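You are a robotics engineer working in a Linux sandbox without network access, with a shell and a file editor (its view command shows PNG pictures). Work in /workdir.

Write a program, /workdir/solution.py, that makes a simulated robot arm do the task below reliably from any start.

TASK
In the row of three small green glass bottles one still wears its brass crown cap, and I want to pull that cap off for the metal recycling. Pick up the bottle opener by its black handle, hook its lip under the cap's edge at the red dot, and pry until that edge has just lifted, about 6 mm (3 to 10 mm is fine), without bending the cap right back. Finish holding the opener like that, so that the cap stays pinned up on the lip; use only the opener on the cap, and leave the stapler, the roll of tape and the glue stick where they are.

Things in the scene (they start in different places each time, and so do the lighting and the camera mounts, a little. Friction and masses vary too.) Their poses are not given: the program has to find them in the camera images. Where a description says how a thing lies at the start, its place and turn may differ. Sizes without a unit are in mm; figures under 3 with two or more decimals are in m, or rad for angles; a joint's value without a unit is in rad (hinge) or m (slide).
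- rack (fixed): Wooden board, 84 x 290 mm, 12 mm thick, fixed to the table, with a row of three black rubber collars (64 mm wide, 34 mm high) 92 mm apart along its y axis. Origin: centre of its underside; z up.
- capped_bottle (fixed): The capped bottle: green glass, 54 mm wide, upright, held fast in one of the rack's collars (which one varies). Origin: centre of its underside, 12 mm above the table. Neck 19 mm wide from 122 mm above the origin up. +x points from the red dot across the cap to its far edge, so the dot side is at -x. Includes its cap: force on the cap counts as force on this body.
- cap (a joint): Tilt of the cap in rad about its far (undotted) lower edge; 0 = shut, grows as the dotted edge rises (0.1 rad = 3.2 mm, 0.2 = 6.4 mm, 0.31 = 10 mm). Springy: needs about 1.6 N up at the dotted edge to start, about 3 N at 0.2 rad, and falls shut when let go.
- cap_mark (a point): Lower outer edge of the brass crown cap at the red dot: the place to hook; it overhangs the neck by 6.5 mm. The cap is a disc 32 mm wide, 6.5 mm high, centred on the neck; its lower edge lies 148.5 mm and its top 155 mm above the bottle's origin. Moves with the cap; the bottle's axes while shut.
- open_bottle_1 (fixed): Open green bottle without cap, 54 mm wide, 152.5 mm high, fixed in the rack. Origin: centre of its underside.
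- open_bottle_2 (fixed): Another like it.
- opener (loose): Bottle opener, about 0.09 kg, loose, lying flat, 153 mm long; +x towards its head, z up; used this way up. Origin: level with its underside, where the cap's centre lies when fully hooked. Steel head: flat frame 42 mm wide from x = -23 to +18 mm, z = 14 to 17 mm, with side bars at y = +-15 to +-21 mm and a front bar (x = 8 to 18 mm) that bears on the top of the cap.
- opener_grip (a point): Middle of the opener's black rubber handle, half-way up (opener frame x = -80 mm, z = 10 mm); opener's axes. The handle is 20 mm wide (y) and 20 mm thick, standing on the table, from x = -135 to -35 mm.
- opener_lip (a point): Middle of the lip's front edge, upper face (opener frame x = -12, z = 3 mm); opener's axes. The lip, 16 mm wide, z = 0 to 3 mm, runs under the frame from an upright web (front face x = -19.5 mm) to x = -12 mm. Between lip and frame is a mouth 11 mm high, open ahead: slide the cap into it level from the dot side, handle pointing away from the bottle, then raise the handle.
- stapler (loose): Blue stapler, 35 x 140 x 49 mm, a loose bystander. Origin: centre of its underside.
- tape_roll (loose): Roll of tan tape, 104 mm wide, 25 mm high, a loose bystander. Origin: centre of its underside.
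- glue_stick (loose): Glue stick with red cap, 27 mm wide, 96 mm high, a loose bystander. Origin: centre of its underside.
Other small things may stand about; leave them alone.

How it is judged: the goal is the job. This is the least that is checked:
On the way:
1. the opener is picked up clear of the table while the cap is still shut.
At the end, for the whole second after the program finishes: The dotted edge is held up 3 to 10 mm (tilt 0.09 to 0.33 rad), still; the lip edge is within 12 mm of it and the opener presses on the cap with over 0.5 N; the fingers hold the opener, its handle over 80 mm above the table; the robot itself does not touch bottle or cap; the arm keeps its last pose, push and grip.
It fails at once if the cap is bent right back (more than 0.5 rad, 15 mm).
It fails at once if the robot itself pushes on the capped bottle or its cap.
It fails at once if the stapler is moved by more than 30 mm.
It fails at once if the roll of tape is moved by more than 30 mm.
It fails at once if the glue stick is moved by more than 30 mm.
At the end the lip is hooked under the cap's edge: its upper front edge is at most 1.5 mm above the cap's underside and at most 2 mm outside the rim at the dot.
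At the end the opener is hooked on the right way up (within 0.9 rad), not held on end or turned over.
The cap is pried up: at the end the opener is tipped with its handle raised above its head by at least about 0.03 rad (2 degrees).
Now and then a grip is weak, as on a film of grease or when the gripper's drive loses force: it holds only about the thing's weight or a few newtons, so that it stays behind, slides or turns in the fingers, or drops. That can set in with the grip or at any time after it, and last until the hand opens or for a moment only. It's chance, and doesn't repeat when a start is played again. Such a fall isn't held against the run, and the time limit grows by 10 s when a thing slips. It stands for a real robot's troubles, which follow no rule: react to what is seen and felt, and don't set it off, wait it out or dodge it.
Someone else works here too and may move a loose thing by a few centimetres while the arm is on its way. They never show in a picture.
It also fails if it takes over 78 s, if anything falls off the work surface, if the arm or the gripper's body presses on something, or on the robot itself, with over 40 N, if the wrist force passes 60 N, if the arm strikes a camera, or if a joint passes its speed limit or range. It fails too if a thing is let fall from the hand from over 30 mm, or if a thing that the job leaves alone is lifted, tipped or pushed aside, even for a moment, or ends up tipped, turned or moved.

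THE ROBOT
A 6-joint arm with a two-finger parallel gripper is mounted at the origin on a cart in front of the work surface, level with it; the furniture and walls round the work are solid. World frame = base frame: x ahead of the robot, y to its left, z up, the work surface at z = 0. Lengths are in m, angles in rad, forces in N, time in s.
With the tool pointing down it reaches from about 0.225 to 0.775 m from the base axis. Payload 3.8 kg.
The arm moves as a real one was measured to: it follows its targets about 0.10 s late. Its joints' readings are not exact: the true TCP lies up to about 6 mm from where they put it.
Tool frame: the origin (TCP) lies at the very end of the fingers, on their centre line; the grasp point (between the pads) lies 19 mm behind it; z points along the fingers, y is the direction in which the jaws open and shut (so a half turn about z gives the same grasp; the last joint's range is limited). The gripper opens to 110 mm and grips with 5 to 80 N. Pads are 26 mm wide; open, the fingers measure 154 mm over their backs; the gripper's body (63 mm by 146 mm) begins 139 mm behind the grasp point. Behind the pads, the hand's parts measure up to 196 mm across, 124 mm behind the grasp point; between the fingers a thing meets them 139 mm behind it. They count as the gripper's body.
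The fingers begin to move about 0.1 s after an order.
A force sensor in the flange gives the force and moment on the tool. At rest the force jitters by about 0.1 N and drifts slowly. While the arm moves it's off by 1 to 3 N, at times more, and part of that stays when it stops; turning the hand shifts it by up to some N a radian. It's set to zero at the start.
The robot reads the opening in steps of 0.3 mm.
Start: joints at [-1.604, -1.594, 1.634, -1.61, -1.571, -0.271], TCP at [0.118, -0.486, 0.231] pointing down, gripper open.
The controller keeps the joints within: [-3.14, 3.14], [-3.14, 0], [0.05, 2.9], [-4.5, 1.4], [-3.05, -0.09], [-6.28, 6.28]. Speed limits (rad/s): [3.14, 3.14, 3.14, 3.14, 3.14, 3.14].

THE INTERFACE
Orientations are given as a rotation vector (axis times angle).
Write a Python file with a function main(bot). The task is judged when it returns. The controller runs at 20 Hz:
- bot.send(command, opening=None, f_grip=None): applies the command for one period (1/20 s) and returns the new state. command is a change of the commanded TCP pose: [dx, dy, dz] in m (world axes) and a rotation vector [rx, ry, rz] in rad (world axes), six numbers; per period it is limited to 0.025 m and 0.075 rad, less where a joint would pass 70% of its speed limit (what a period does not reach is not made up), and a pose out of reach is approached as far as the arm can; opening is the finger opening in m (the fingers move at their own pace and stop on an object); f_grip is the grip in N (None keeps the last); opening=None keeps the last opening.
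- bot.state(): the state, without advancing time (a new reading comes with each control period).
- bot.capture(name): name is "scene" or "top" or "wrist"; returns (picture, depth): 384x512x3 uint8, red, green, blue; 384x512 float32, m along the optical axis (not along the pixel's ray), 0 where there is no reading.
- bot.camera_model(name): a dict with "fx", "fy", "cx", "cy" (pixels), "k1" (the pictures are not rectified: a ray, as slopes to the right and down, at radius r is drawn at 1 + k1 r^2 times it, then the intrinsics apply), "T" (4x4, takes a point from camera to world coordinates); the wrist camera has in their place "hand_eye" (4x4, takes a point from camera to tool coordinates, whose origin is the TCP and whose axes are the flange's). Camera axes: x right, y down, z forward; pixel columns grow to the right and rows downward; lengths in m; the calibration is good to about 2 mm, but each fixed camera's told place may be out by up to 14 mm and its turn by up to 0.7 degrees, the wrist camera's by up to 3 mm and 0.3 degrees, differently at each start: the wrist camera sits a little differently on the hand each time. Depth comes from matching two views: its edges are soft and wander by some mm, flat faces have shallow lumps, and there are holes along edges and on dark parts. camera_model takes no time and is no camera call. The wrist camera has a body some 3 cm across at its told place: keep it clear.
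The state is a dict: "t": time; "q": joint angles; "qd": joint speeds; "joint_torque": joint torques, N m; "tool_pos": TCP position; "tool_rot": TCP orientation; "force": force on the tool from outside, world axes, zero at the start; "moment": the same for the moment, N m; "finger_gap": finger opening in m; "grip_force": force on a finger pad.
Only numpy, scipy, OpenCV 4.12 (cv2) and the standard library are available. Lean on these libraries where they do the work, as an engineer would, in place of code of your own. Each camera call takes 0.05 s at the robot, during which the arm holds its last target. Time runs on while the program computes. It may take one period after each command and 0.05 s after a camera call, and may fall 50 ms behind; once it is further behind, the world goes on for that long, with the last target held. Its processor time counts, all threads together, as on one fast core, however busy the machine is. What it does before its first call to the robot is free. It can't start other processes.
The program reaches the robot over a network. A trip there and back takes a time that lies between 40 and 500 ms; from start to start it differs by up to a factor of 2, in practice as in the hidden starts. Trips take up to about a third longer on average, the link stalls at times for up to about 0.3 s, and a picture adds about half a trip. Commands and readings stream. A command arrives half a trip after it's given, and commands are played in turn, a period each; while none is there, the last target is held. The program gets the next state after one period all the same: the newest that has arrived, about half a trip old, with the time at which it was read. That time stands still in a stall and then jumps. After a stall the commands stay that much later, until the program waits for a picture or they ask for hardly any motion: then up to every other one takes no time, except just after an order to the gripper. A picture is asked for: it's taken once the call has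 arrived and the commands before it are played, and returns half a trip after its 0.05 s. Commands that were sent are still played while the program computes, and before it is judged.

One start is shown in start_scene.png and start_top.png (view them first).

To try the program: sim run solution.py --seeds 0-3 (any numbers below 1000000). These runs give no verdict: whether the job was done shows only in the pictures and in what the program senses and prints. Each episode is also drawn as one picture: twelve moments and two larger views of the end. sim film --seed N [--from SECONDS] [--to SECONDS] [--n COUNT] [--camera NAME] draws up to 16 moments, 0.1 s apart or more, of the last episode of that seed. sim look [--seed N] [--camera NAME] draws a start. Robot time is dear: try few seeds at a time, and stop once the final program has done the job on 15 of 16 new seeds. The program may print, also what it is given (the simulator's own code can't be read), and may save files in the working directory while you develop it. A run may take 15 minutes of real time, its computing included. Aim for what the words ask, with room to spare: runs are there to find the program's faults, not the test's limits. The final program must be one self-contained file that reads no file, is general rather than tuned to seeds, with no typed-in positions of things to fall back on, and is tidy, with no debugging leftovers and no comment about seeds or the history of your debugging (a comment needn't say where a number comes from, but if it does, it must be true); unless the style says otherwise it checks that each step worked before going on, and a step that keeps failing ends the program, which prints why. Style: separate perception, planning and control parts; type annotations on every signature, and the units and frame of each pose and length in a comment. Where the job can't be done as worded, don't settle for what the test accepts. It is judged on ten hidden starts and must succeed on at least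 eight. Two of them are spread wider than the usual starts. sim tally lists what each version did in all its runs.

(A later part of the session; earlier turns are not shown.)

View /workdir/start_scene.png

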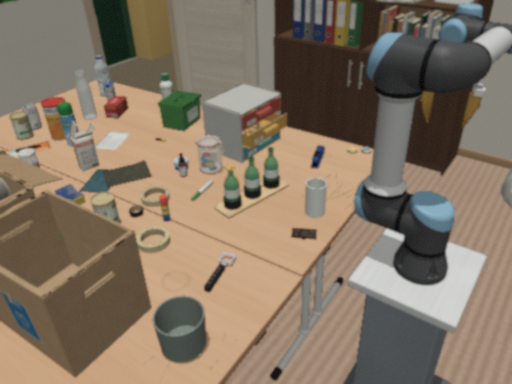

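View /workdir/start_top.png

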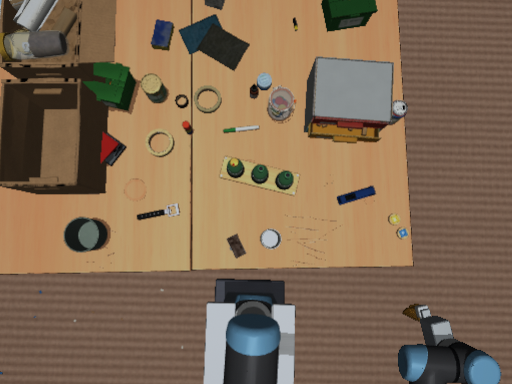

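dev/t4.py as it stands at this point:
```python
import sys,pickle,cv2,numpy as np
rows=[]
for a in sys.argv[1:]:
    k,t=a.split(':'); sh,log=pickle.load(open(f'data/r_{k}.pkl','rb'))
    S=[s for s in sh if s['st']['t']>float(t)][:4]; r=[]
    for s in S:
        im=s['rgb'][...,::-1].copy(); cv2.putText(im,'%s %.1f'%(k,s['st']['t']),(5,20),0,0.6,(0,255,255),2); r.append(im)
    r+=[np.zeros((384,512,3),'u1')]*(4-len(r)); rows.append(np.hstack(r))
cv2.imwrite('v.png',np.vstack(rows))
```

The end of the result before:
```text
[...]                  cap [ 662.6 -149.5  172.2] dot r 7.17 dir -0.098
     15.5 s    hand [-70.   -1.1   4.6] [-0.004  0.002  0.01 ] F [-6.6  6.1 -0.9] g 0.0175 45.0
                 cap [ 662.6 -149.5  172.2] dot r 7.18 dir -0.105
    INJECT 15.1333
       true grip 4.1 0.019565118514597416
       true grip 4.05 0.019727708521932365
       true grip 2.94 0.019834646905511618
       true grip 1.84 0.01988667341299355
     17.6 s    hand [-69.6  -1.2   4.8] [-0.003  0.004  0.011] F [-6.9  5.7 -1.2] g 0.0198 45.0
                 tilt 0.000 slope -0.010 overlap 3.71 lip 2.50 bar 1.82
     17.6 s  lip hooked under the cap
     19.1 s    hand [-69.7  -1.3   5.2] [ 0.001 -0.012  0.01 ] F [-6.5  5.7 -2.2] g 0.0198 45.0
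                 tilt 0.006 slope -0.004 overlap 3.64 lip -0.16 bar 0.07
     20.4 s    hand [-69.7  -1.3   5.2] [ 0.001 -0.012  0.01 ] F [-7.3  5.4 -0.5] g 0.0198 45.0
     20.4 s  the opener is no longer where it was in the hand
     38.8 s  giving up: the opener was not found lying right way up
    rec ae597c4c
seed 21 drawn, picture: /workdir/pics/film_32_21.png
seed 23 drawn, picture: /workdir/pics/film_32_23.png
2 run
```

```bash
cd /workdir; python3 dev/t4.py 652a288b:19.5 652a288b:30 ae597c4c:20 ae597c4c:30;  sim film --seed 23 --from 18.9 --to 20.6 --n 12 --camera wrist
```

View /workdir/v.png

```text
picture: /workdir/pics/part_0_23.png
```

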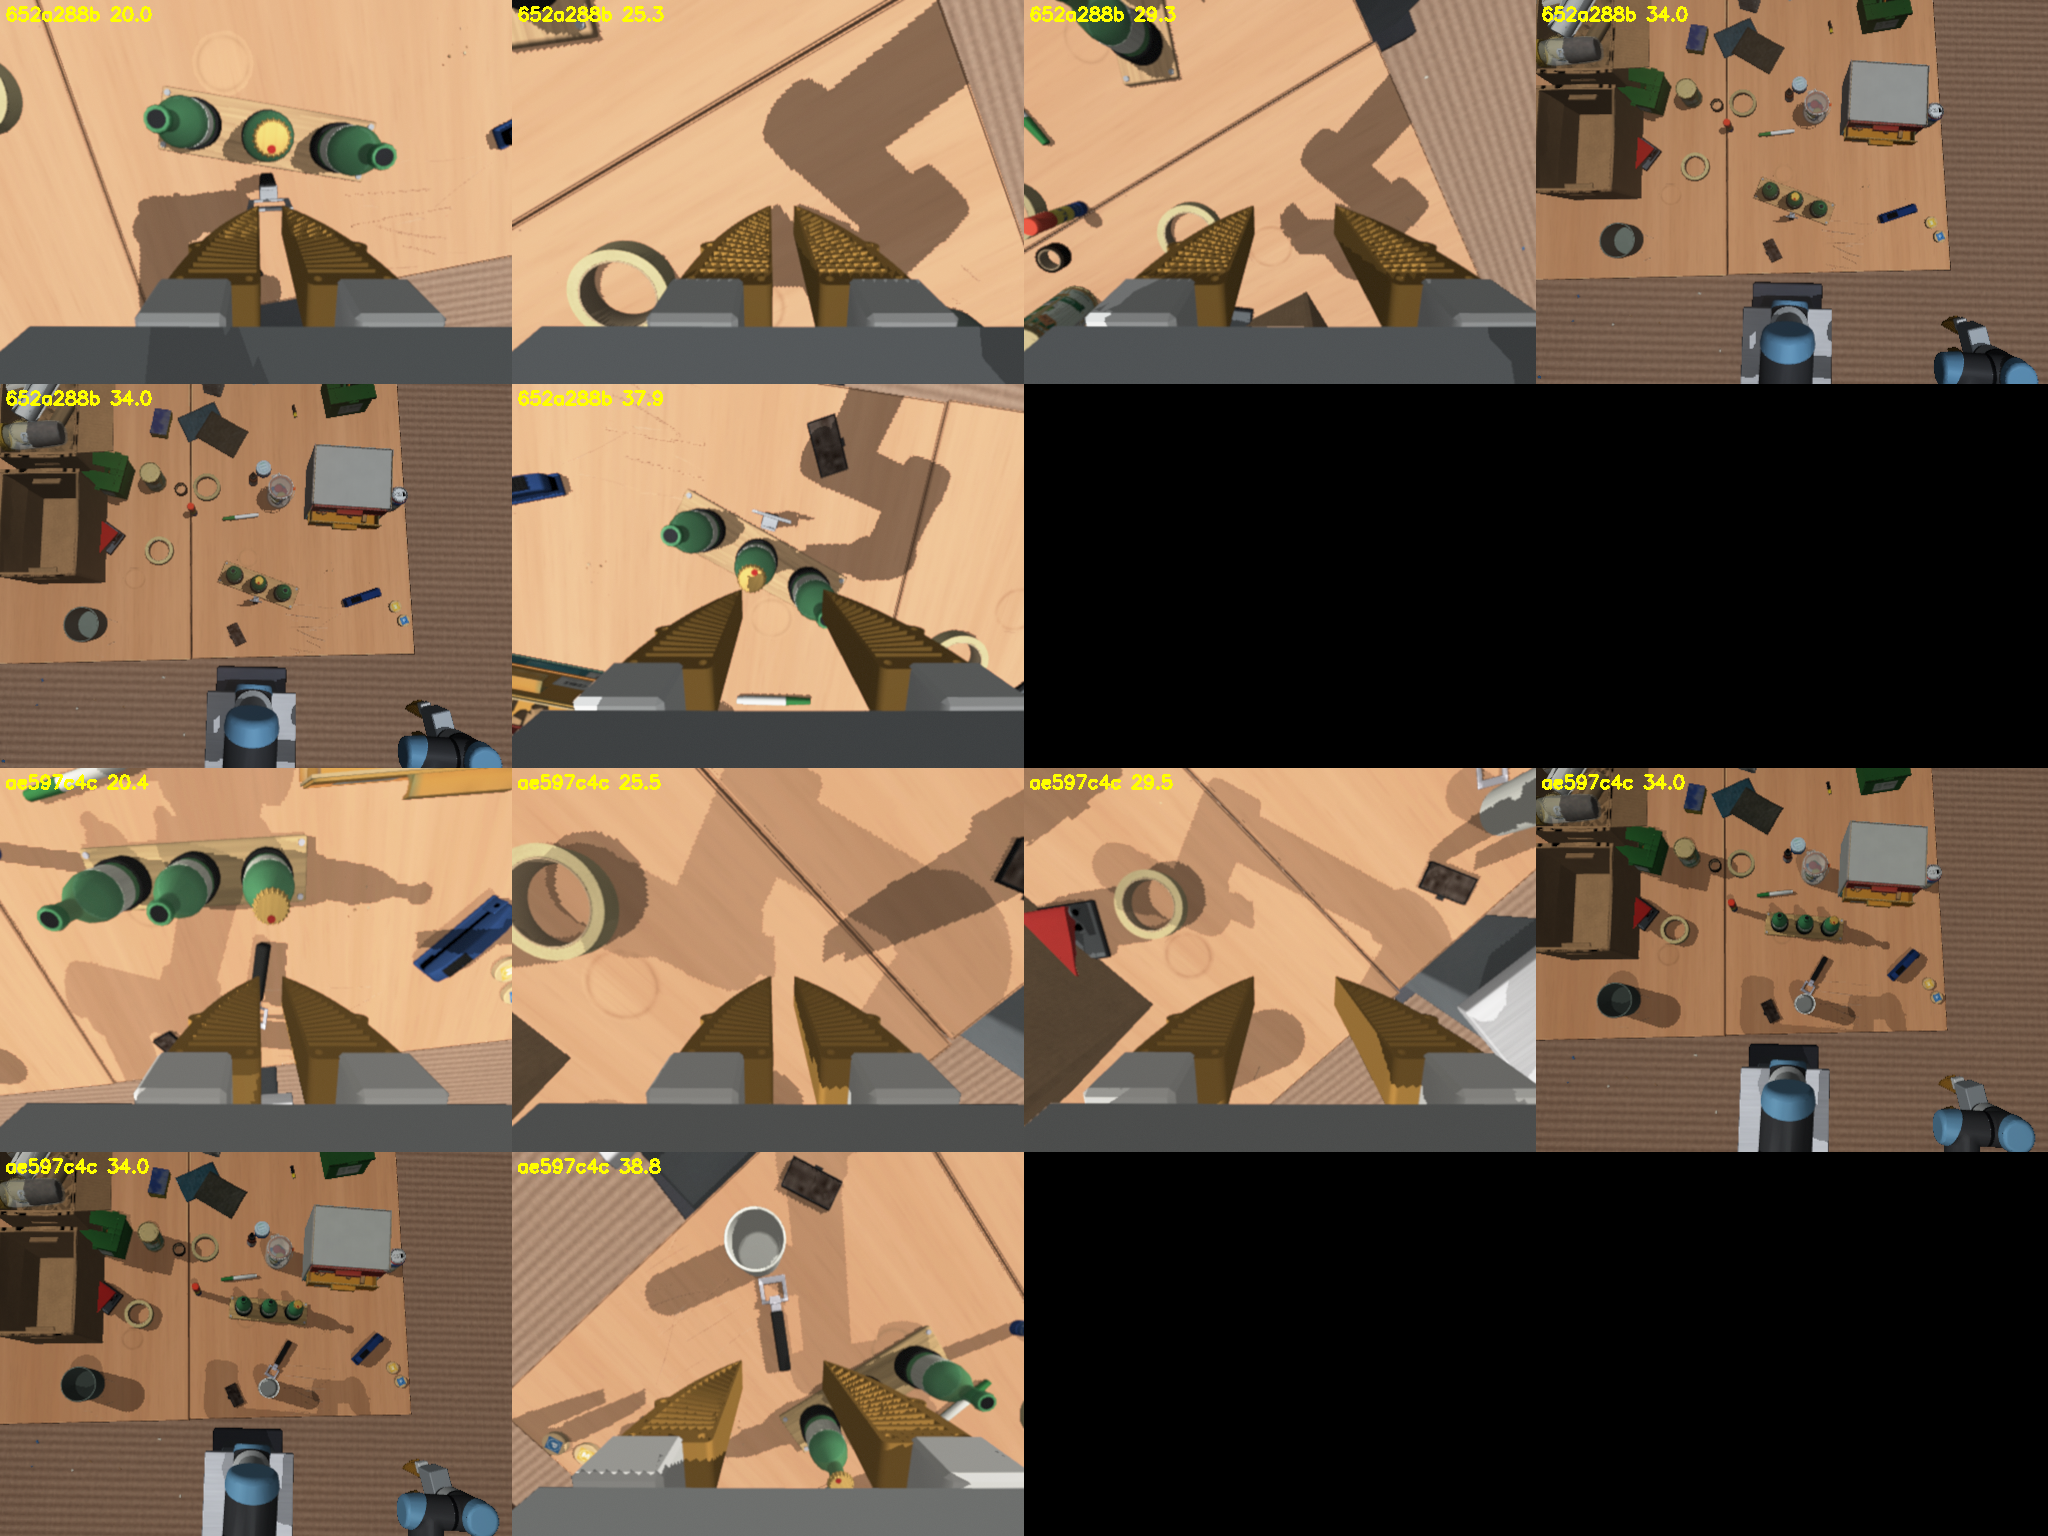

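```bash
cd /workdir; cat > dev/t7.py <<'E'
import sys,glob,pickle,time; sys.path.insert(0,'.')
from solution import *
np.set_printoptions(precision=2,suppress=True,linewidth=200)
M=OpenerModel()
def V(s): return View(s['rgb'],s['depth'],s['m'],make_pose(s['st']['tool_pos'],s['st']['tool_rot']))
for f in sorted(glob.glob('data/r_*')):
    sh,log=pickle.load(open(f,'rb')); out=[]; seat=None
    for s in sh[3:]:
        if s['name']=='wrist' and s['st']['grip_force']>1:
            w=V(s); p=M.fit(w,w.tool@inv(tool_over(np.eye(4),GRIP_X,GRIP_Z)))
            if p is None: continue
            p=inv(w.tool)@p
            if seat is None: seat=p
            out.append((apply(p,(GRIP_X,0,.01))-apply(seat,(GRIP_X,0,.01)))[2]*1e3)
        else: seat=None
    print(f[7:15],np.array(out))
E
python3 dev/t7.py; cat solution.py
```

```text
05c52b7a [ 0.   -0.06 -0.02 -0.04 -0.03 -0.02 -0.01 -0.01]
10d4c59e [ 0.    0.03  0.   -0.13 -0.09 -0.1  -0.11 -0.1  -0.05 -0.07]
1377b67a [ 0.    0.01 -0.01 -0.01  0.07  0.11  0.07  0.    0.01 -0.02  0.01  0.02  0.04  0.05  0.05]
1c503f92 [ 0.   -0.   -0.01 -0.02 -0.02  0.01 -0.02 -0.03  0.01  0.   -0.01  0.06 -0.  ]
3b5fef4f [ 0.    0.   -0.04 -0.03 -0.07 -0.01 -0.02 -0.01 -0.01 -0.02]
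3ce3b4d7 [ 0.    0.    0.    0.04  0.06  0.   -0.04 -0.03 -0.01 -0.03  0.01  0.04  0.04]
50797518 [ 0.    0.01 -0.01 -0.04 -0.01  0.01  0.01 -0.  ]
5e5bed6d [ 0.   -0.05 -0.1  -0.08 -0.05 -0.07 -0.01 -0.03]
652a288b [ 0.   -0.12 -0.06  6.82]
724b03fc [ 0.    0.02 -0.06 -0.01 -0.01  0.01  0.    0.03  0.02  0.01 -0.02  0.02]
75eb1246 [0.   0.   0.03 0.01 0.03 0.04 0.02 0.03 0.05]
7fd7f653 [ 0.   -0.06 -0.06 -0.11 -0.06 -0.04 -0.08 -0.07 -0.03]
8dc4b5d8 [ 0.   -0.07 -0.09 -0.04 -0.03 -0.05 -0.02 -0.06 -0.04 -0.03 -0.03]
a346ff8a [ 0.   -0.   -0.05 -0.03 -0.02  0.   -0.   -0.01]
ae597c4c [ 0.   -0.01  0.01]
c8d2ddc3 [ 0.   -0.08 -0.06 -0.03 -0.07 -0.05 -0.05 -0.06]
d09d4a3d [ 0.   -0.06 -0.04 -0.01 -0.   -0.06 -0.01 -0.01  0.02]
ecf2a03d [ 0.    0.03 -0.03  0.01 -0.08 -0.02 -0.    0.02  0.02 -0.   -0.04 -0.03]
eef990a1 [ 0.    0.01  0.   -0.05 -0.02 -0.03 -0.02 -0.04 -0.01 -0.01]
f149767c [ 0.   -0.09 -0.09 -0.09 -0.06 -0.09 -0.1  -0.08 -0.03 -0.06]
"""Pick up the bottle opener, hook it under the crown cap at the red dot and pry the edge up.

Units are m, rad, N and s. A pose is a 4x4 matrix; "A in B" takes points from frame A to frame B.
Frames:
  world   the robot's base; z up, the table at z = 0.
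  tool    origin at the finger tips; z along the fingers, y across the jaws.
  opener  origin level with its underside, where the hooked cap's centre lies; x to the head, z up.
  cap     origin at the centre of the shut cap's underside; x from the red dot to the hinge, z up.

The wrist camera looks down on the held opener's head and, through it, on the cap. Both are measured
in the same picture before each move, so errors of the arm and of the camera mount cancel.
"""
from __future__ import annotations

from dataclasses import dataclass
from itertools import product
from typing import Any, Callable, Iterator, Sequence

import cv2
import numpy as np
from numpy.linalg import inv, norm
from scipy import ndimage
from scipy.optimize import least_squares
from scipy.spatial.transform import Rotation

Array = np.ndarray
Pose = np.ndarray
Box = tuple[float, float, float, float, float, float]  # x, y and z ranges, m

# ======================================================================================================
# Geometry
# ======================================================================================================

# The opener's parts: m, opener frame.
HANDLE: Box = (-0.135, -0.035, -0.010, 0.010, 0.0, 0.020)
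SHANK: Box = (-0.035, -0.023, -0.008, 0.008, 0.006, 0.014)
FRAME: tuple[Box, ...] = (
    (0.008, 0.018, -0.021, 0.021, 0.014, 0.017),
    (-0.023, -0.018, -0.021, 0.021, 0.014, 0.017),
    (-0.023, 0.018, 0.015, 0.021, 0.014, 0.017),
    (-0.023, 0.018, -0.021, -0.015, 0.014, 0.017),
)
LIP: Box = (-0.023, -0.012, -0.008, 0.008, 0.0, 0.003)
LIP_TOP, BAR_UNDERSIDE, FRAME_TOP = 0.003, 0.014, 0.017  # m, z in the opener frame

CAP_RADIUS, CAP_THICKNESS = 0.016, 0.0065  # m
CAP_TOP = 0.167  # m above the table, cap shut
DOT_OFFSET = 0.008  # m from the red dot's centre to the cap's centre
REACH = (0.225, 0.775)  # m from the base axis, tool pointing down


class StepFailed(Exception):
    """A step did not work; the message says why."""


class Slipped(StepFailed):
    """The opener has moved in the fingers or left them, or the grip has gone weak."""


class GiveUp(Exception):
    """Trying again would not help; the message says why."""


def make_pose(xyz: Sequence[float] = (0, 0, 0), rotvec: Sequence[float] = (0, 0, 0)) -> Pose:
    """Pose from a position (m) and a rotation vector (rad), both in the parent frame."""
    pose = np.eye(4)
    pose[:3, :3] = Rotation.from_rotvec(rotvec).as_matrix()
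    pose[:3, 3] = xyz
    return pose


def apply(pose: Pose, points: Array) -> Array:
    """Points (..., 3; m) taken from the pose's own frame to its parent frame."""
    return np.asarray(points) @ pose[:3, :3].T + pose[:3, 3]


def turn_between(start: Pose, end: Pose) -> Array:
    """Rotation vector (rad, parent frame) that turns one pose into the other."""
    return Rotation.from_matrix(end[:3, :3] @ start[:3, :3].T).as_rotvec()


def heading(pose: Pose) -> float:
    """Direction of the pose's x axis about the parent frame's z axis, rad."""
    return float(np.arctan2(pose[1, 0], pose[0, 0]))


def azimuth(pose: Pose) -> float:
    """Direction of the pose's origin (world) about the robot's base, rad."""
    return float(np.arctan2(pose[1, 3], pose[0, 3]))


def levelled(pose: Pose) -> Pose:
    """The pose (world) with its z axis set upright."""
    return make_pose(pose[:3, 3], (0, 0, heading(pose)))


def wrap(angle: float) -> float:
    """The angle (rad) brought into -pi..pi."""
    return (angle + np.pi) % (2 * np.pi) - np.pi


def inside(points: Array, box: Box, margin: float = 0.0) -> Array:
    """Which points (..., 2 or 3; m, the box's frame) lie in the box grown by the margin (m)."""
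    count = points.shape[-1]
    low, high = np.array(box[0::2][:count]), np.array(box[1::2][:count])
    return np.all((points >= low - margin) & (points <= high + margin), axis=-1)


def plane_grid(xs: Array, ys: Array, z: float) -> Array:
    """Points (len(xs), len(ys), 3; m) of a grid at height z."""
    x, y = np.meshgrid(xs, ys, indexing="ij")
    return np.stack([x, y, np.full_like(x, z)], axis=-1)


def opener_shift(before: Pose, after: Pose) -> float:
    """How far (m) the opener's corners have moved between two of its poses in one frame."""
    corners = [(HANDLE[0], 0, 0.01), (0.018, 0.021, FRAME_TOP), (0.018, -0.021, FRAME_TOP)]
    return float(norm(apply(after, corners) - apply(before, corners), axis=1).max())


def tilted_cap(tilt: float) -> Pose:
    """The cap opened by tilt (rad) about its hinge, in the cap frame."""
    return make_pose((CAP_RADIUS, 0, 0), (0, tilt, 0)) @ make_pose((-CAP_RADIUS, 0, 0))


# ======================================================================================================
# Perception
# ======================================================================================================

class View:
    """A colour and depth picture, with the poses (world) of the camera and the tool when it was taken."""

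    def __init__(self, rgb: Array, depth: Array, model: dict[str, Any], tool: Pose) -> None:
        self.rgb = rgb.astype(np.float32)
        self.depth = np.where(depth > 0, depth, np.nan).astype(np.float32)  # m along the optical axis
        self.tool = tool
        self.camera = tool @ model["hand_eye"] if "hand_eye" in model else np.asarray(model["T"])
        self._focal = np.array([model["fx"], model["fy"]])
        self._centre = np.array([model["cx"], model["cy"]])
        self._k1 = model["k1"]

    def pixels(self, points: Array) -> Array:
        """Pixels (column, row) at which points (m, world) are drawn."""
        local = apply(inv(self.camera), points)
        slope = local[..., :2] / local[..., 2:]
        return slope * (1 + self._k1 * np.sum(slope ** 2, -1, keepdims=True)) * self._focal + self._centre

    def colours(self, grid: Array) -> Array:
        """Colours seen towards a grid of points (m, world); NaN outside the picture."""
        return cv2.remap(self.rgb, self.pixels(grid).astype(np.float32), None, cv2.INTER_LINEAR,
                         borderValue=(np.nan,) * 3)

    def surface(self, grid: Array) -> Array:
        """Surface points (m, world) seen towards a grid of points (m, world); NaN without a reading."""
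        depth = cv2.remap(self.depth, self.pixels(grid).astype(np.float32), None, cv2.INTER_NEAREST,
                          borderValue=np.nan)
        local = apply(inv(self.camera), grid)
        return apply(self.camera, local * (depth / local[..., 2])[..., None])

    def cloud(self, stride: int) -> Array:
        """Points (n, 3; m, world) of every stride-th pixel, without those smeared along depth edges."""
        filled = np.nan_to_num(self.depth)
        smooth = cv2.morphologyEx(filled, cv2.MORPH_GRADIENT, np.ones((3, 3))) < 0.025 * filled
        rows, columns = (stride * index for index in np.nonzero(smooth[::stride, ::stride]))
        drawn = (np.column_stack([columns, rows]) - self._centre) / self._focal
        slope = drawn / (1 + self._k1 * np.sum(drawn ** 2, -1, keepdims=True))
        return apply(self.camera, np.column_stack([slope, np.ones(len(rows))]) * filled[rows, columns, None])


def fit_plane(points: Array, tolerance: float) -> Array:
    """(a, b, c) of z = a x + b y + c through points (n, 3; m); outliers beyond tolerance (m) fade out."""
    design = np.column_stack([points[:, :2], np.ones(len(points))])
    plane = np.array([0.0, 0.0, np.median(points[:, 2])])
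    for scale in (8, 4, 2, 1, 1):
        weight = 1 / (1 + ((points[:, 2] - design @ plane) / (scale * tolerance)) ** 2)
        plane = np.linalg.lstsq(design * weight[:, None], points[:, 2] * weight, rcond=None)[0]
    return plane


def plane_pose(plane: Array) -> Pose:
    """The small lift and turn that take z = 0 to the plane (a, b, c), in the plane's frame."""
    return make_pose((0, 0, plane[2]), (np.arctan(plane[1]), -np.arctan(plane[0]), 0))


def table_below(view: View, point: Array) -> Pose:
    """Frame (world) on the table as this picture sees it, with the point (m, world) on its z axis."""
    points = view.cloud(4) - (point[0], point[1], 0)
    points = points[(np.abs(points[:, 2]) < 0.015) & (norm(points[:, :2], axis=1) < 0.35)]
    if len(points) < 200:
        raise StepFailed("the table is not in view")
    table = make_pose((point[0], point[1], 0)) @ plane_pose(fit_plane(points, 0.001))
    return table @ make_pose((*apply(inv(table), point)[:2], 0))


def work_area(z: float, step: float) -> tuple[Array, Array]:
    """Grid (m, world) at height z over the ground ahead of the robot, and which points are near reach."""
    grid = plane_grid(np.arange(0.15, 0.9, step), np.arange(-0.75, 0.75, step), z)
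    radius = norm(grid[..., :2], axis=-1)
    return grid, (radius > REACH[0]) & (radius < REACH[1] + 0.04)


def shades(view: View, grid: Array) -> Array:
    """Red, green and blue (3, ...) towards a grid (m, world) over the table's own, which undoes the light."""
    colours = view.colours(grid) + 1
    on_table = (np.abs(view.surface(grid)[..., 2]) < 0.02) & np.isfinite(colours[..., 0])
    if on_table.sum() < 200:
        raise StepFailed("the table is not in view")
    return np.moveaxis(np.nan_to_num(colours / np.median(colours[on_table], axis=0), nan=1.0), -1, 0)


def ramp(values: Array, low: float, high: float) -> Array:
    """0 at low, rising to 1 at high."""
    return np.float32(np.clip((values - low) / (high - low), 0, 1))


def spot_caps(view: View) -> list[Array]:
    """Likely places (m, world) of the cap's top, best first: brass, bottle-high and amid green."""
    grid, reachable = work_area(CAP_TOP, 0.003)
    red, green, blue = shades(view, grid)
    high = np.float32(np.abs(view.surface(grid)[..., 2] - CAP_TOP) < 0.07)
    brass = ramp((red + green) / (2 * blue), 1.0, 1.25) * ramp(red, 0.3, 0.6)
    glass = ramp(green / red, 1.3, 1.6)
    score = cv2.blur(brass, (7, 7)) * cv2.blur(high, (7, 7)) * cv2.blur(glass, (21, 21)) * reachable
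    peaks = (score == ndimage.maximum_filter(score, 21)) & (score > max(0.005, 0.2 * score.max()))
    return list(grid[peaks][np.argsort(-score[peaks])])


class OpenerSpotter:
    """Finds the lying opener roughly, by its colours: a black bar that ends in a grey frame."""

    STEP = 0.004  # m

    def __init__(self) -> None:
        self.middle = make_pose(((HANDLE[0] + HANDLE[1]) / 2, 0, 0))  # the handle's middle, opener frame
        self.turns = np.arange(0, 2 * np.pi, np.pi / 18)  # rad, world
        self.kernels = [(self._kernel((HANDLE,), turn), self._kernel((SHANK, *FRAME), turn))
                        for turn in self.turns]

    def _kernel(self, parts: Sequence[Box], turn: float) -> Array:
        """Filter for the contrast between the parts, turned (rad) about the middle, and their surroundings."""
        offsets = plane_grid(*[self.STEP * np.arange(-29, 30)] * 2, 0.0)
        local = apply(self.middle @ make_pose(rotvec=(0, 0, -turn)), offsets)[..., :2]
        body = np.any([inside(local, part) for part in parts], axis=0)
        around = np.any([inside(local, part, 0.012) for part in parts], axis=0) & ~body
        return np.float32(body / body.sum() - around / around.sum())

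    def spot(self, view: View, near: Array | None = None) -> list[Pose]:
        """Likely poses (world), best first, in the work area or only round near (m, world)."""
        grid, wanted = work_area(FRAME_TOP, self.STEP)
        if near is not None:
            window = ndimage.find_objects(np.uint8(norm(grid[..., :2] - near[:2], axis=-1) < 0.25))[0]
            grid, wanted = grid[window], wanted[window]
        red, _, blue = shades(view, grid)
        neutral = ramp(blue / red, 3.0, 2.2)
        black = ramp(red, 0.5, 0.25) * neutral
        grey = ramp(blue / red, 1.1, 1.4) * ramp(blue, 0.35, 0.55) * neutral
        scores = np.array([cv2.filter2D(black, -1, handle) * (0.2 + cv2.filter2D(grey, -1, head)).clip(0)
                           for handle, head in self.kernels])
        best = scores.max(axis=0) * wanted
        peaks = np.argwhere((best == ndimage.maximum_filter(best, 21)) & (best > max(0.15, 0.5 * best.max())))
        return [make_pose((*grid[i, j, :2], 0), (0, 0, self.turns[scores[:, i, j].argmax()])) @ inv(self.middle)
                for i, j in sorted(peaks, key=lambda peak: -best[tuple(peak)])]


class OpenerModel:
    """The opener's upper faces, for fitting to a wrist picture."""

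    STEP = 0.001  # m

    def __init__(self) -> None:
        self.grid = plane_grid(np.arange(-0.1455, 0.03, self.STEP), np.arange(-0.0315, 0.032, self.STEP),
                               FRAME_TOP)  # m, opener frame
        flat = self.grid[..., :2]
        parts = (HANDLE, SHANK, *FRAME)
        self.top = np.max([inside(flat, part) * part[5] for part in parts], axis=0)  # m, opener frame
        self.core = (self.top > 0) & (ndimage.maximum_filter(self.top, 3) == ndimage.minimum_filter(self.top, 3))
        self.head = flat[..., 0] > SHANK[1]
        self.lip = inside(flat, LIP) & (self.top == 0)

    def fit(self, view: View, guess: Pose) -> Pose | None:
        """The opener's pose (world) near the guess (world), or None if it does not match there."""
        pose = guess
        for slack, blur in ((0.012, 3.0), (0.006, 2.0), (0.003, 1.0)):  # m, grid cells
            pose = pose @ self._outline_shift(self._seen(view, pose)[..., 2], slack, blur)
            offsets = self._seen(view, pose)
< truncated lines 306-599 >
... = [path(share) for share in np.linspace(0, 1, 9)]
        length = sum(norm(b[:3, 3] - a[:3, 3]) for a, b in zip(samples, samples[1:]))
        turns = np.array([turn_between(a, b) for a, b in zip(samples, samples[1:])])
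        swing = azimuth(samples[-1]) - azimuth(samples[0])
        angle = max(norm(turns, axis=1).sum(), abs(turns[:, 2].sum() - swing), abs(swing))
        if length < 5e-5 and angle < 2e-4:
            return
        duration = max(np.pi / 2 * length / speed, np.pi / 2 * angle / turn_speed, 2 * np.sqrt(length), 0.2)
        count = int(np.ceil(duration / PERIOD))
        resting_force = self.state["force"]
        trail = [self.target]
        for share in 0.5 - 0.5 * np.cos(np.pi * np.arange(1, count + 1) / count):
            trail.append(path(share))
            self._send(trail[-1])
            if norm(self.state["force"] - resting_force) > BUMP_FORCE:
                for pose in trail[:-20:-1]:
                    self._send(pose)
                raise StepFailed("the hand ran into something")

    def move(self, end: Pose, speed: float = 0.3, carried: Pose | None = None) -> None:
        """Move the tool to a pose (world); the carried frame (in the tool) goes straight, at speed (m/s)."""
        self._follow(straight_path(self.target, end, np.eye(4) if carried is None else carried),
                     speed, min(1.2, 10 * speed))

    def travel(self, end: Pose) -> None:
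        """Go to a tool pose (world): up to the travel height at least, round the base, and down."""
        height = max(TRAVEL_HEIGHT, self.target[2, 3], end[2, 3])
        self.move(raised(self.target, height))
        self._follow(swing_path(self.target, raised(end, height), self.state["q"][5]), 0.45, 1.7)
        self.move(end)

    def order_opening(self, opening: float) -> None:
        """Start the fingers towards an opening (m)."""
        self._send(self.target, opening)

    def open_to(self, opening: float) -> None:
        """Move the free fingers to an opening (m)."""
        self.order_opening(opening)
        self._wait_for(lambda: abs(self.state["finger_gap"] - opening) < 0.003, "the fingers do not open")

    def grip(self) -> None:
        """Shut the fingers on the handle."""
        self.order_opening(0.0)
        self._wait_for(lambda: self.state["grip_force"] > 0.7 * GRIP_FORCE, "the grip does not build up")
        if not self.holding:
            raise StepFailed("the fingers did not shut on the handle")

    def _wait_for(self, done: Callable[[], bool], complaint: str) -> None:
        """Hold the pose until the condition is met, for 2.5 s at most."""
        for _ in range(round(2.5 / PERIOD)):
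            if done():
                return
            self._send(self.target)
        raise StepFailed(complaint)

    def look(self, camera: str = "wrist") -> View:
        """A picture taken with the arm at rest; later moves start from the pose read with it."""
        for _ in range(6):
            self.wait(0.25)
            rgb, depth = self.bot.capture(camera)
            self.state = self.bot.state()
            if np.abs(self.state["qd"]).max() < 0.015:
                self.target = self.pose
                return View(rgb, depth, self.bot.camera_model(camera), self.pose)
        raise StepFailed("the arm does not come to rest")


# ======================================================================================================
# The task
# ======================================================================================================

ATTEMPTS = 6
LAST_REGRIP = 50.0  # s: from then on there is no time to trade a doubtful grip for a new one
LAST_ATTEMPT = 70.0  # s: a new attempt after this could not finish in time


class CapJob:
    """The steps of the job, each checked before the next."""

    def __init__(self, bot: Any) -> None:
        self.spotter = OpenerSpotter()
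        self.model = OpenerModel()
        self.arm = Arm(bot)
        self.parked = self.arm.pose  # tool in the world, out of the overhead camera's way
        self.cap = np.eye(4)  # cap frame in the world
        self.dot_directions: list[Array] = []  # m, world: from the dot to the cap's centre, per picture
        self.scene = np.zeros((0, 3))  # m, world: all that the overhead camera saw
        self.tall_things = np.zeros((0, 3))  # m, world: the bottles and their neighbours
        self.guesses: list[Pose] = []  # where to look for the lying opener, world
        self.resting_place = np.eye(4)  # opener in the world, where it was last picked up
        self.opening = OPENINGS[0]  # m that the fingers had room for there
        self.seated = np.eye(4)  # opener in the tool frame, just after gripping
        self.in_hand = np.eye(4)  # opener in the tool frame, as last seen
        self.carrying = False
        self.engaged = False  # whether the opener's head is over the cap

    def say(self, message: str) -> None:
        """Print a message with the robot's time."""
        print(f"{self.arm.state['t']:5.1f} s  {message}")

    def run(self) -> None:
        """Do the job, starting afresh from the table after a slip."""
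        self.locate_cap(self.survey())
        for _ in range(ATTEMPTS):
            try:
                if not self.carrying:
                    self.pick_up()
                self.pry(self.hook())
                return
            except StepFailed as error:
                self.say(str(error))
                self.recover(isinstance(error, Slipped))
            if self.arm.state["t"] > LAST_ATTEMPT:
                raise GiveUp("no time is left for another attempt")
        raise GiveUp(f"{ATTEMPTS} attempts have failed")

    # ---- finding things ----

    def survey(self) -> View:
        """Take an overhead picture with the arm parked, and note where the opener may lie."""
        self.arm.travel(self.parked)
        overhead = self.arm.look("top")
        self.scene = overhead.cloud(2)
        self.guesses = self.spotter.spot(overhead)[:2]
        return overhead

    def locate_cap(self, overhead: View) -> None:
        """Look straight down on the likeliest caps until one shows the red dot."""
        for place in spot_caps(overhead)[:3]:
            frame = make_pose(place, (0, 0, np.arctan2(place[1], place[0])))
            self.arm.travel(plan_lookout(frame, -0.075, self.scene))
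            for _ in range(2):
                view = self.arm.look()
                try:
                    self.note_shut_cap(view, place)
                except StepFailed as error:
                    self.say(str(error))
                    continue
                points = obstacle_points(view)
                self.tall_things = points[points[:, 2] > 0.055]
                return
        raise GiveUp("the capped bottle was not found")

    def note_shut_cap(self, view: View, near: Array) -> None:
        """Update the cap frame from a wrist picture of the cap, whose top is near a point (m, world)."""
        centre, dot = find_shut_cap(view, near)
        self.dot_directions.append(centre - dot)
        x, y, _ = np.mean(self.dot_directions, axis=0)
        self.cap = make_pose(dot, (0, 0, np.arctan2(y, x))) @ make_pose((DOT_OFFSET, 0, -CAP_THICKNESS))

    def locate_opener(self) -> tuple[Pose, View]:
        """The lying opener's pose (world), and the wrist picture from above that shows it."""
        for from_overhead in (False, True):
            if from_overhead:
                self.survey()
            for guess in self.guesses:
                self.arm.travel(plan_lookout(guess, GRIP_X, self.scene))
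                view = self.arm.look()
                for pose in self.spotter.spot(view, view.tool[:3, 3])[:3]:
                    opener = self.model.fit(view, pose)
                    if opener is not None and opener[2, 2] > np.cos(0.5):
                        self.guesses = [opener]
                        return opener, view
        raise GiveUp("the opener was not found lying right way up")

    # ---- taking the opener ----

    def pick_up(self) -> None:
        """Grip the handle and lift the opener off the table."""
        self.arm.move(raised(self.arm.target, TRAVEL_HEIGHT))
        self.arm.order_opening(OPENINGS[0])
        opener, view = self.locate_opener()
        grasp = plan_grasp(opener, np.vstack([obstacle_points(view), self.tall_things]))
        self.opening = grasp.opening
        self.arm.order_opening(self.opening)
        self.arm.travel(opener @ grasp.tool @ make_pose((0, 0, -0.035)))
        opener = self.confirm_lying(opener)
        self.arm.move(opener @ grasp.tool, 0.1)
        self.resting_place = self.confirm_lying(opener)
        self.seated = self.in_hand = inv(self.arm.pose) @ self.resting_place
        self.arm.grip()
        self.carrying = True
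        self.arm.move(self.arm.target @ make_pose((0, 0, -0.025)), 0.1)
        self.check_hand(allowed=0.008)  # the closing fingers centre the handle
        self.seated = self.in_hand
        self.say("opener picked up")

    def confirm_lying(self, opener: Pose) -> Pose:
        """The opener's pose (world) from a new picture, provided it still lies where it did."""
        found = self.model.fit(self.arm.look(), opener)
        if found is None or opener_shift(opener, found) > 0.007:
            raise StepFailed("the opener has been moved")
        return found

    def check_hand(self, allowed: float = 0.004) -> View:
        """Look at the held opener: the grip must be firm, the opener within allowed (m) of its seat."""
        view = self.arm.look()
        opener = self.model.fit(view, view.tool @ self.in_hand) if self.arm.holding else None
        if opener is None:
            raise Slipped("the opener is no longer where it was in the hand")
        self.in_hand = inv(view.tool) @ opener
        shift = opener_shift(self.seated, self.in_hand)
        can_regrip = self.arm.state["t"] < LAST_REGRIP
        if shift > (allowed if can_regrip else 0.015):
            raise Slipped(f"the opener has slipped by {1000 * shift:.0f} mm")
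        if can_regrip and self.arm.state["grip_force"] < 0.5 * GRIP_FORCE:
            raise Slipped("the grip has lost its force")
        return view

    # ---- working the cap ----

    def place_opener(self, pose: Pose, speed: float) -> None:
        """Take the held opener straight to a pose in the cap frame, at speed (m/s)."""
        self.arm.move(self.cap @ pose @ inv(self.in_hand), speed, self.in_hand)

    def measure_cap(self, shut_height: float | None) -> HookedCap:
        """Check the hand, and measure the cap in the opener's mouth (shut_height: m, see find_hooked_cap)."""
        view = self.check_hand()
        cap = find_hooked_cap(view, view.tool @ self.in_hand, heading(self.cap), shut_height)
        if not 0.0015 < cap.overlap < 0.007 or cap.lip_gap < -0.002:
            raise StepFailed("the lip is not under the cap's edge")
        self.cap = cap.frame
        return cap

    def hook(self) -> HookedCap:
        """Line the opener up before the dot and slide its mouth level onto the cap."""
        self.arm.travel(self.cap @ level_opener(STAND_OFF, 0.015) @ inv(self.in_hand))
        for _ in range(4):
            view = self.check_hand()
            self.note_shut_cap(view, apply(self.cap, (0, 0, CAP_THICKNESS)))
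            error = inv(self.cap @ level_opener(STAND_OFF)) @ view.tool @ self.in_hand
            if np.all(np.abs(error[:3, 3]) < (0.003, 0.002, 0.0008)):
                break
            self.place_opener(level_opener(STAND_OFF), 0.1)
        else:
            raise StepFailed("the opener does not line up with the cap")
        self.engaged = True
        self.place_opener(level_opener(0.0), 0.05)
        cap = self.measure_cap(None)
        if abs(cap.shut_height - CAP_TOP) > 0.0025:
            raise StepFailed("the cap was lifted by sliding the opener on")
        self.say("lip hooked under the cap")
        return cap

    def pry(self, shut: HookedCap) -> None:
        """Raise the handle in steps until the cap is pinned at the wanted tilt, and see that it stays."""
        for aim, bite in ((0.04, BITE - 0.015), (0.125, BITE)):  # rad
            self.place_opener(prying_opener(aim, bite), 0.03)
            cap = self.measure_cap(shut.shut_height)
        for _ in range(4):
            aim = TARGET_TILT + np.clip(aim - cap.tilt, -0.04, 0.04)  # makes up for the give of the contacts
            self.place_opener(prying_opener(aim, BITE), 0.03)
            first, seat = self.measure_cap(shut.shut_height), self.in_hand
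            self.arm.wait(0.3)
            cap = self.measure_cap(shut.shut_height)
            if is_pried(cap) and abs(cap.tilt - first.tilt) < 0.02 and opener_shift(seat, self.in_hand) < 0.0012:
                self.say(f"done: the dotted edge is held up by {2000 * CAP_RADIUS * np.sin(cap.tilt):.1f} mm")
                return
        raise StepFailed("the cap does not stay at the wanted tilt")

    # ---- recovering ----

    def recover(self, slipped: bool) -> None:
        """Get clear of the cap; after a slip, also get the opener out of the hand for a fresh grip."""
        if self.engaged:
            self.unhook()
        if self.carrying and not slipped:
            return
        if self.carrying and self.arm.holding:
            self.set_down()
        if self.carrying:
            last_seen = self.arm.last_held @ self.seated
            self.guesses = [make_pose((*last_seen[:2, 3], 0), (0, 0, heading(last_seen)))]
        self.carrying = False
        self.arm.open_to(self.opening)

    def unhook(self) -> None:
        """Let the cap down and draw the opener, or the empty hand, back from it."""
        if self.arm.holding:
            back = -(inv(self.cap) @ self.arm.target @ self.in_hand)[0, 3]
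            self.place_opener(level_opener(max(back, 0.0)), 0.06)
        self.arm.move(make_pose(-STAND_OFF * self.cap[:3, 0]) @ self.arm.target, 0.1)
        self.engaged = False

    def set_down(self) -> None:
        """Lay the opener back where it was picked up."""
        over = make_pose((0, 0, 0.04)) @ self.resting_place @ inv(self.seated)
        if norm(over[:3, 3] - self.arm.target[:3, 3]) > 0.04:
            self.arm.travel(over)
        view = self.arm.look()
        if not self.arm.holding:
            return
        for pitch in (0.0, 0.25, -0.25, 0.5, -0.5):  # rad, about the grip
            turned = make_pose((GRIP_X, 0, 0.01), (0, pitch, 0)) @ make_pose((-GRIP_X, 0, -0.01))
            opener = self.model.fit(view, view.tool @ self.in_hand @ turned)
            if opener is not None:
                self.in_hand = inv(view.tool) @ opener
                break
        self.arm.move(set_down_pose(self.resting_place, self.in_hand), 0.06)
        self.arm.wait(0.2)


def main(bot: Any) -> None:
    """Do the job, or say why not."""
    job = CapJob(bot)
    try:
        job.run()
    except (GiveUp, StepFailed) as error:
        job.say(f"giving up: {error}")
```

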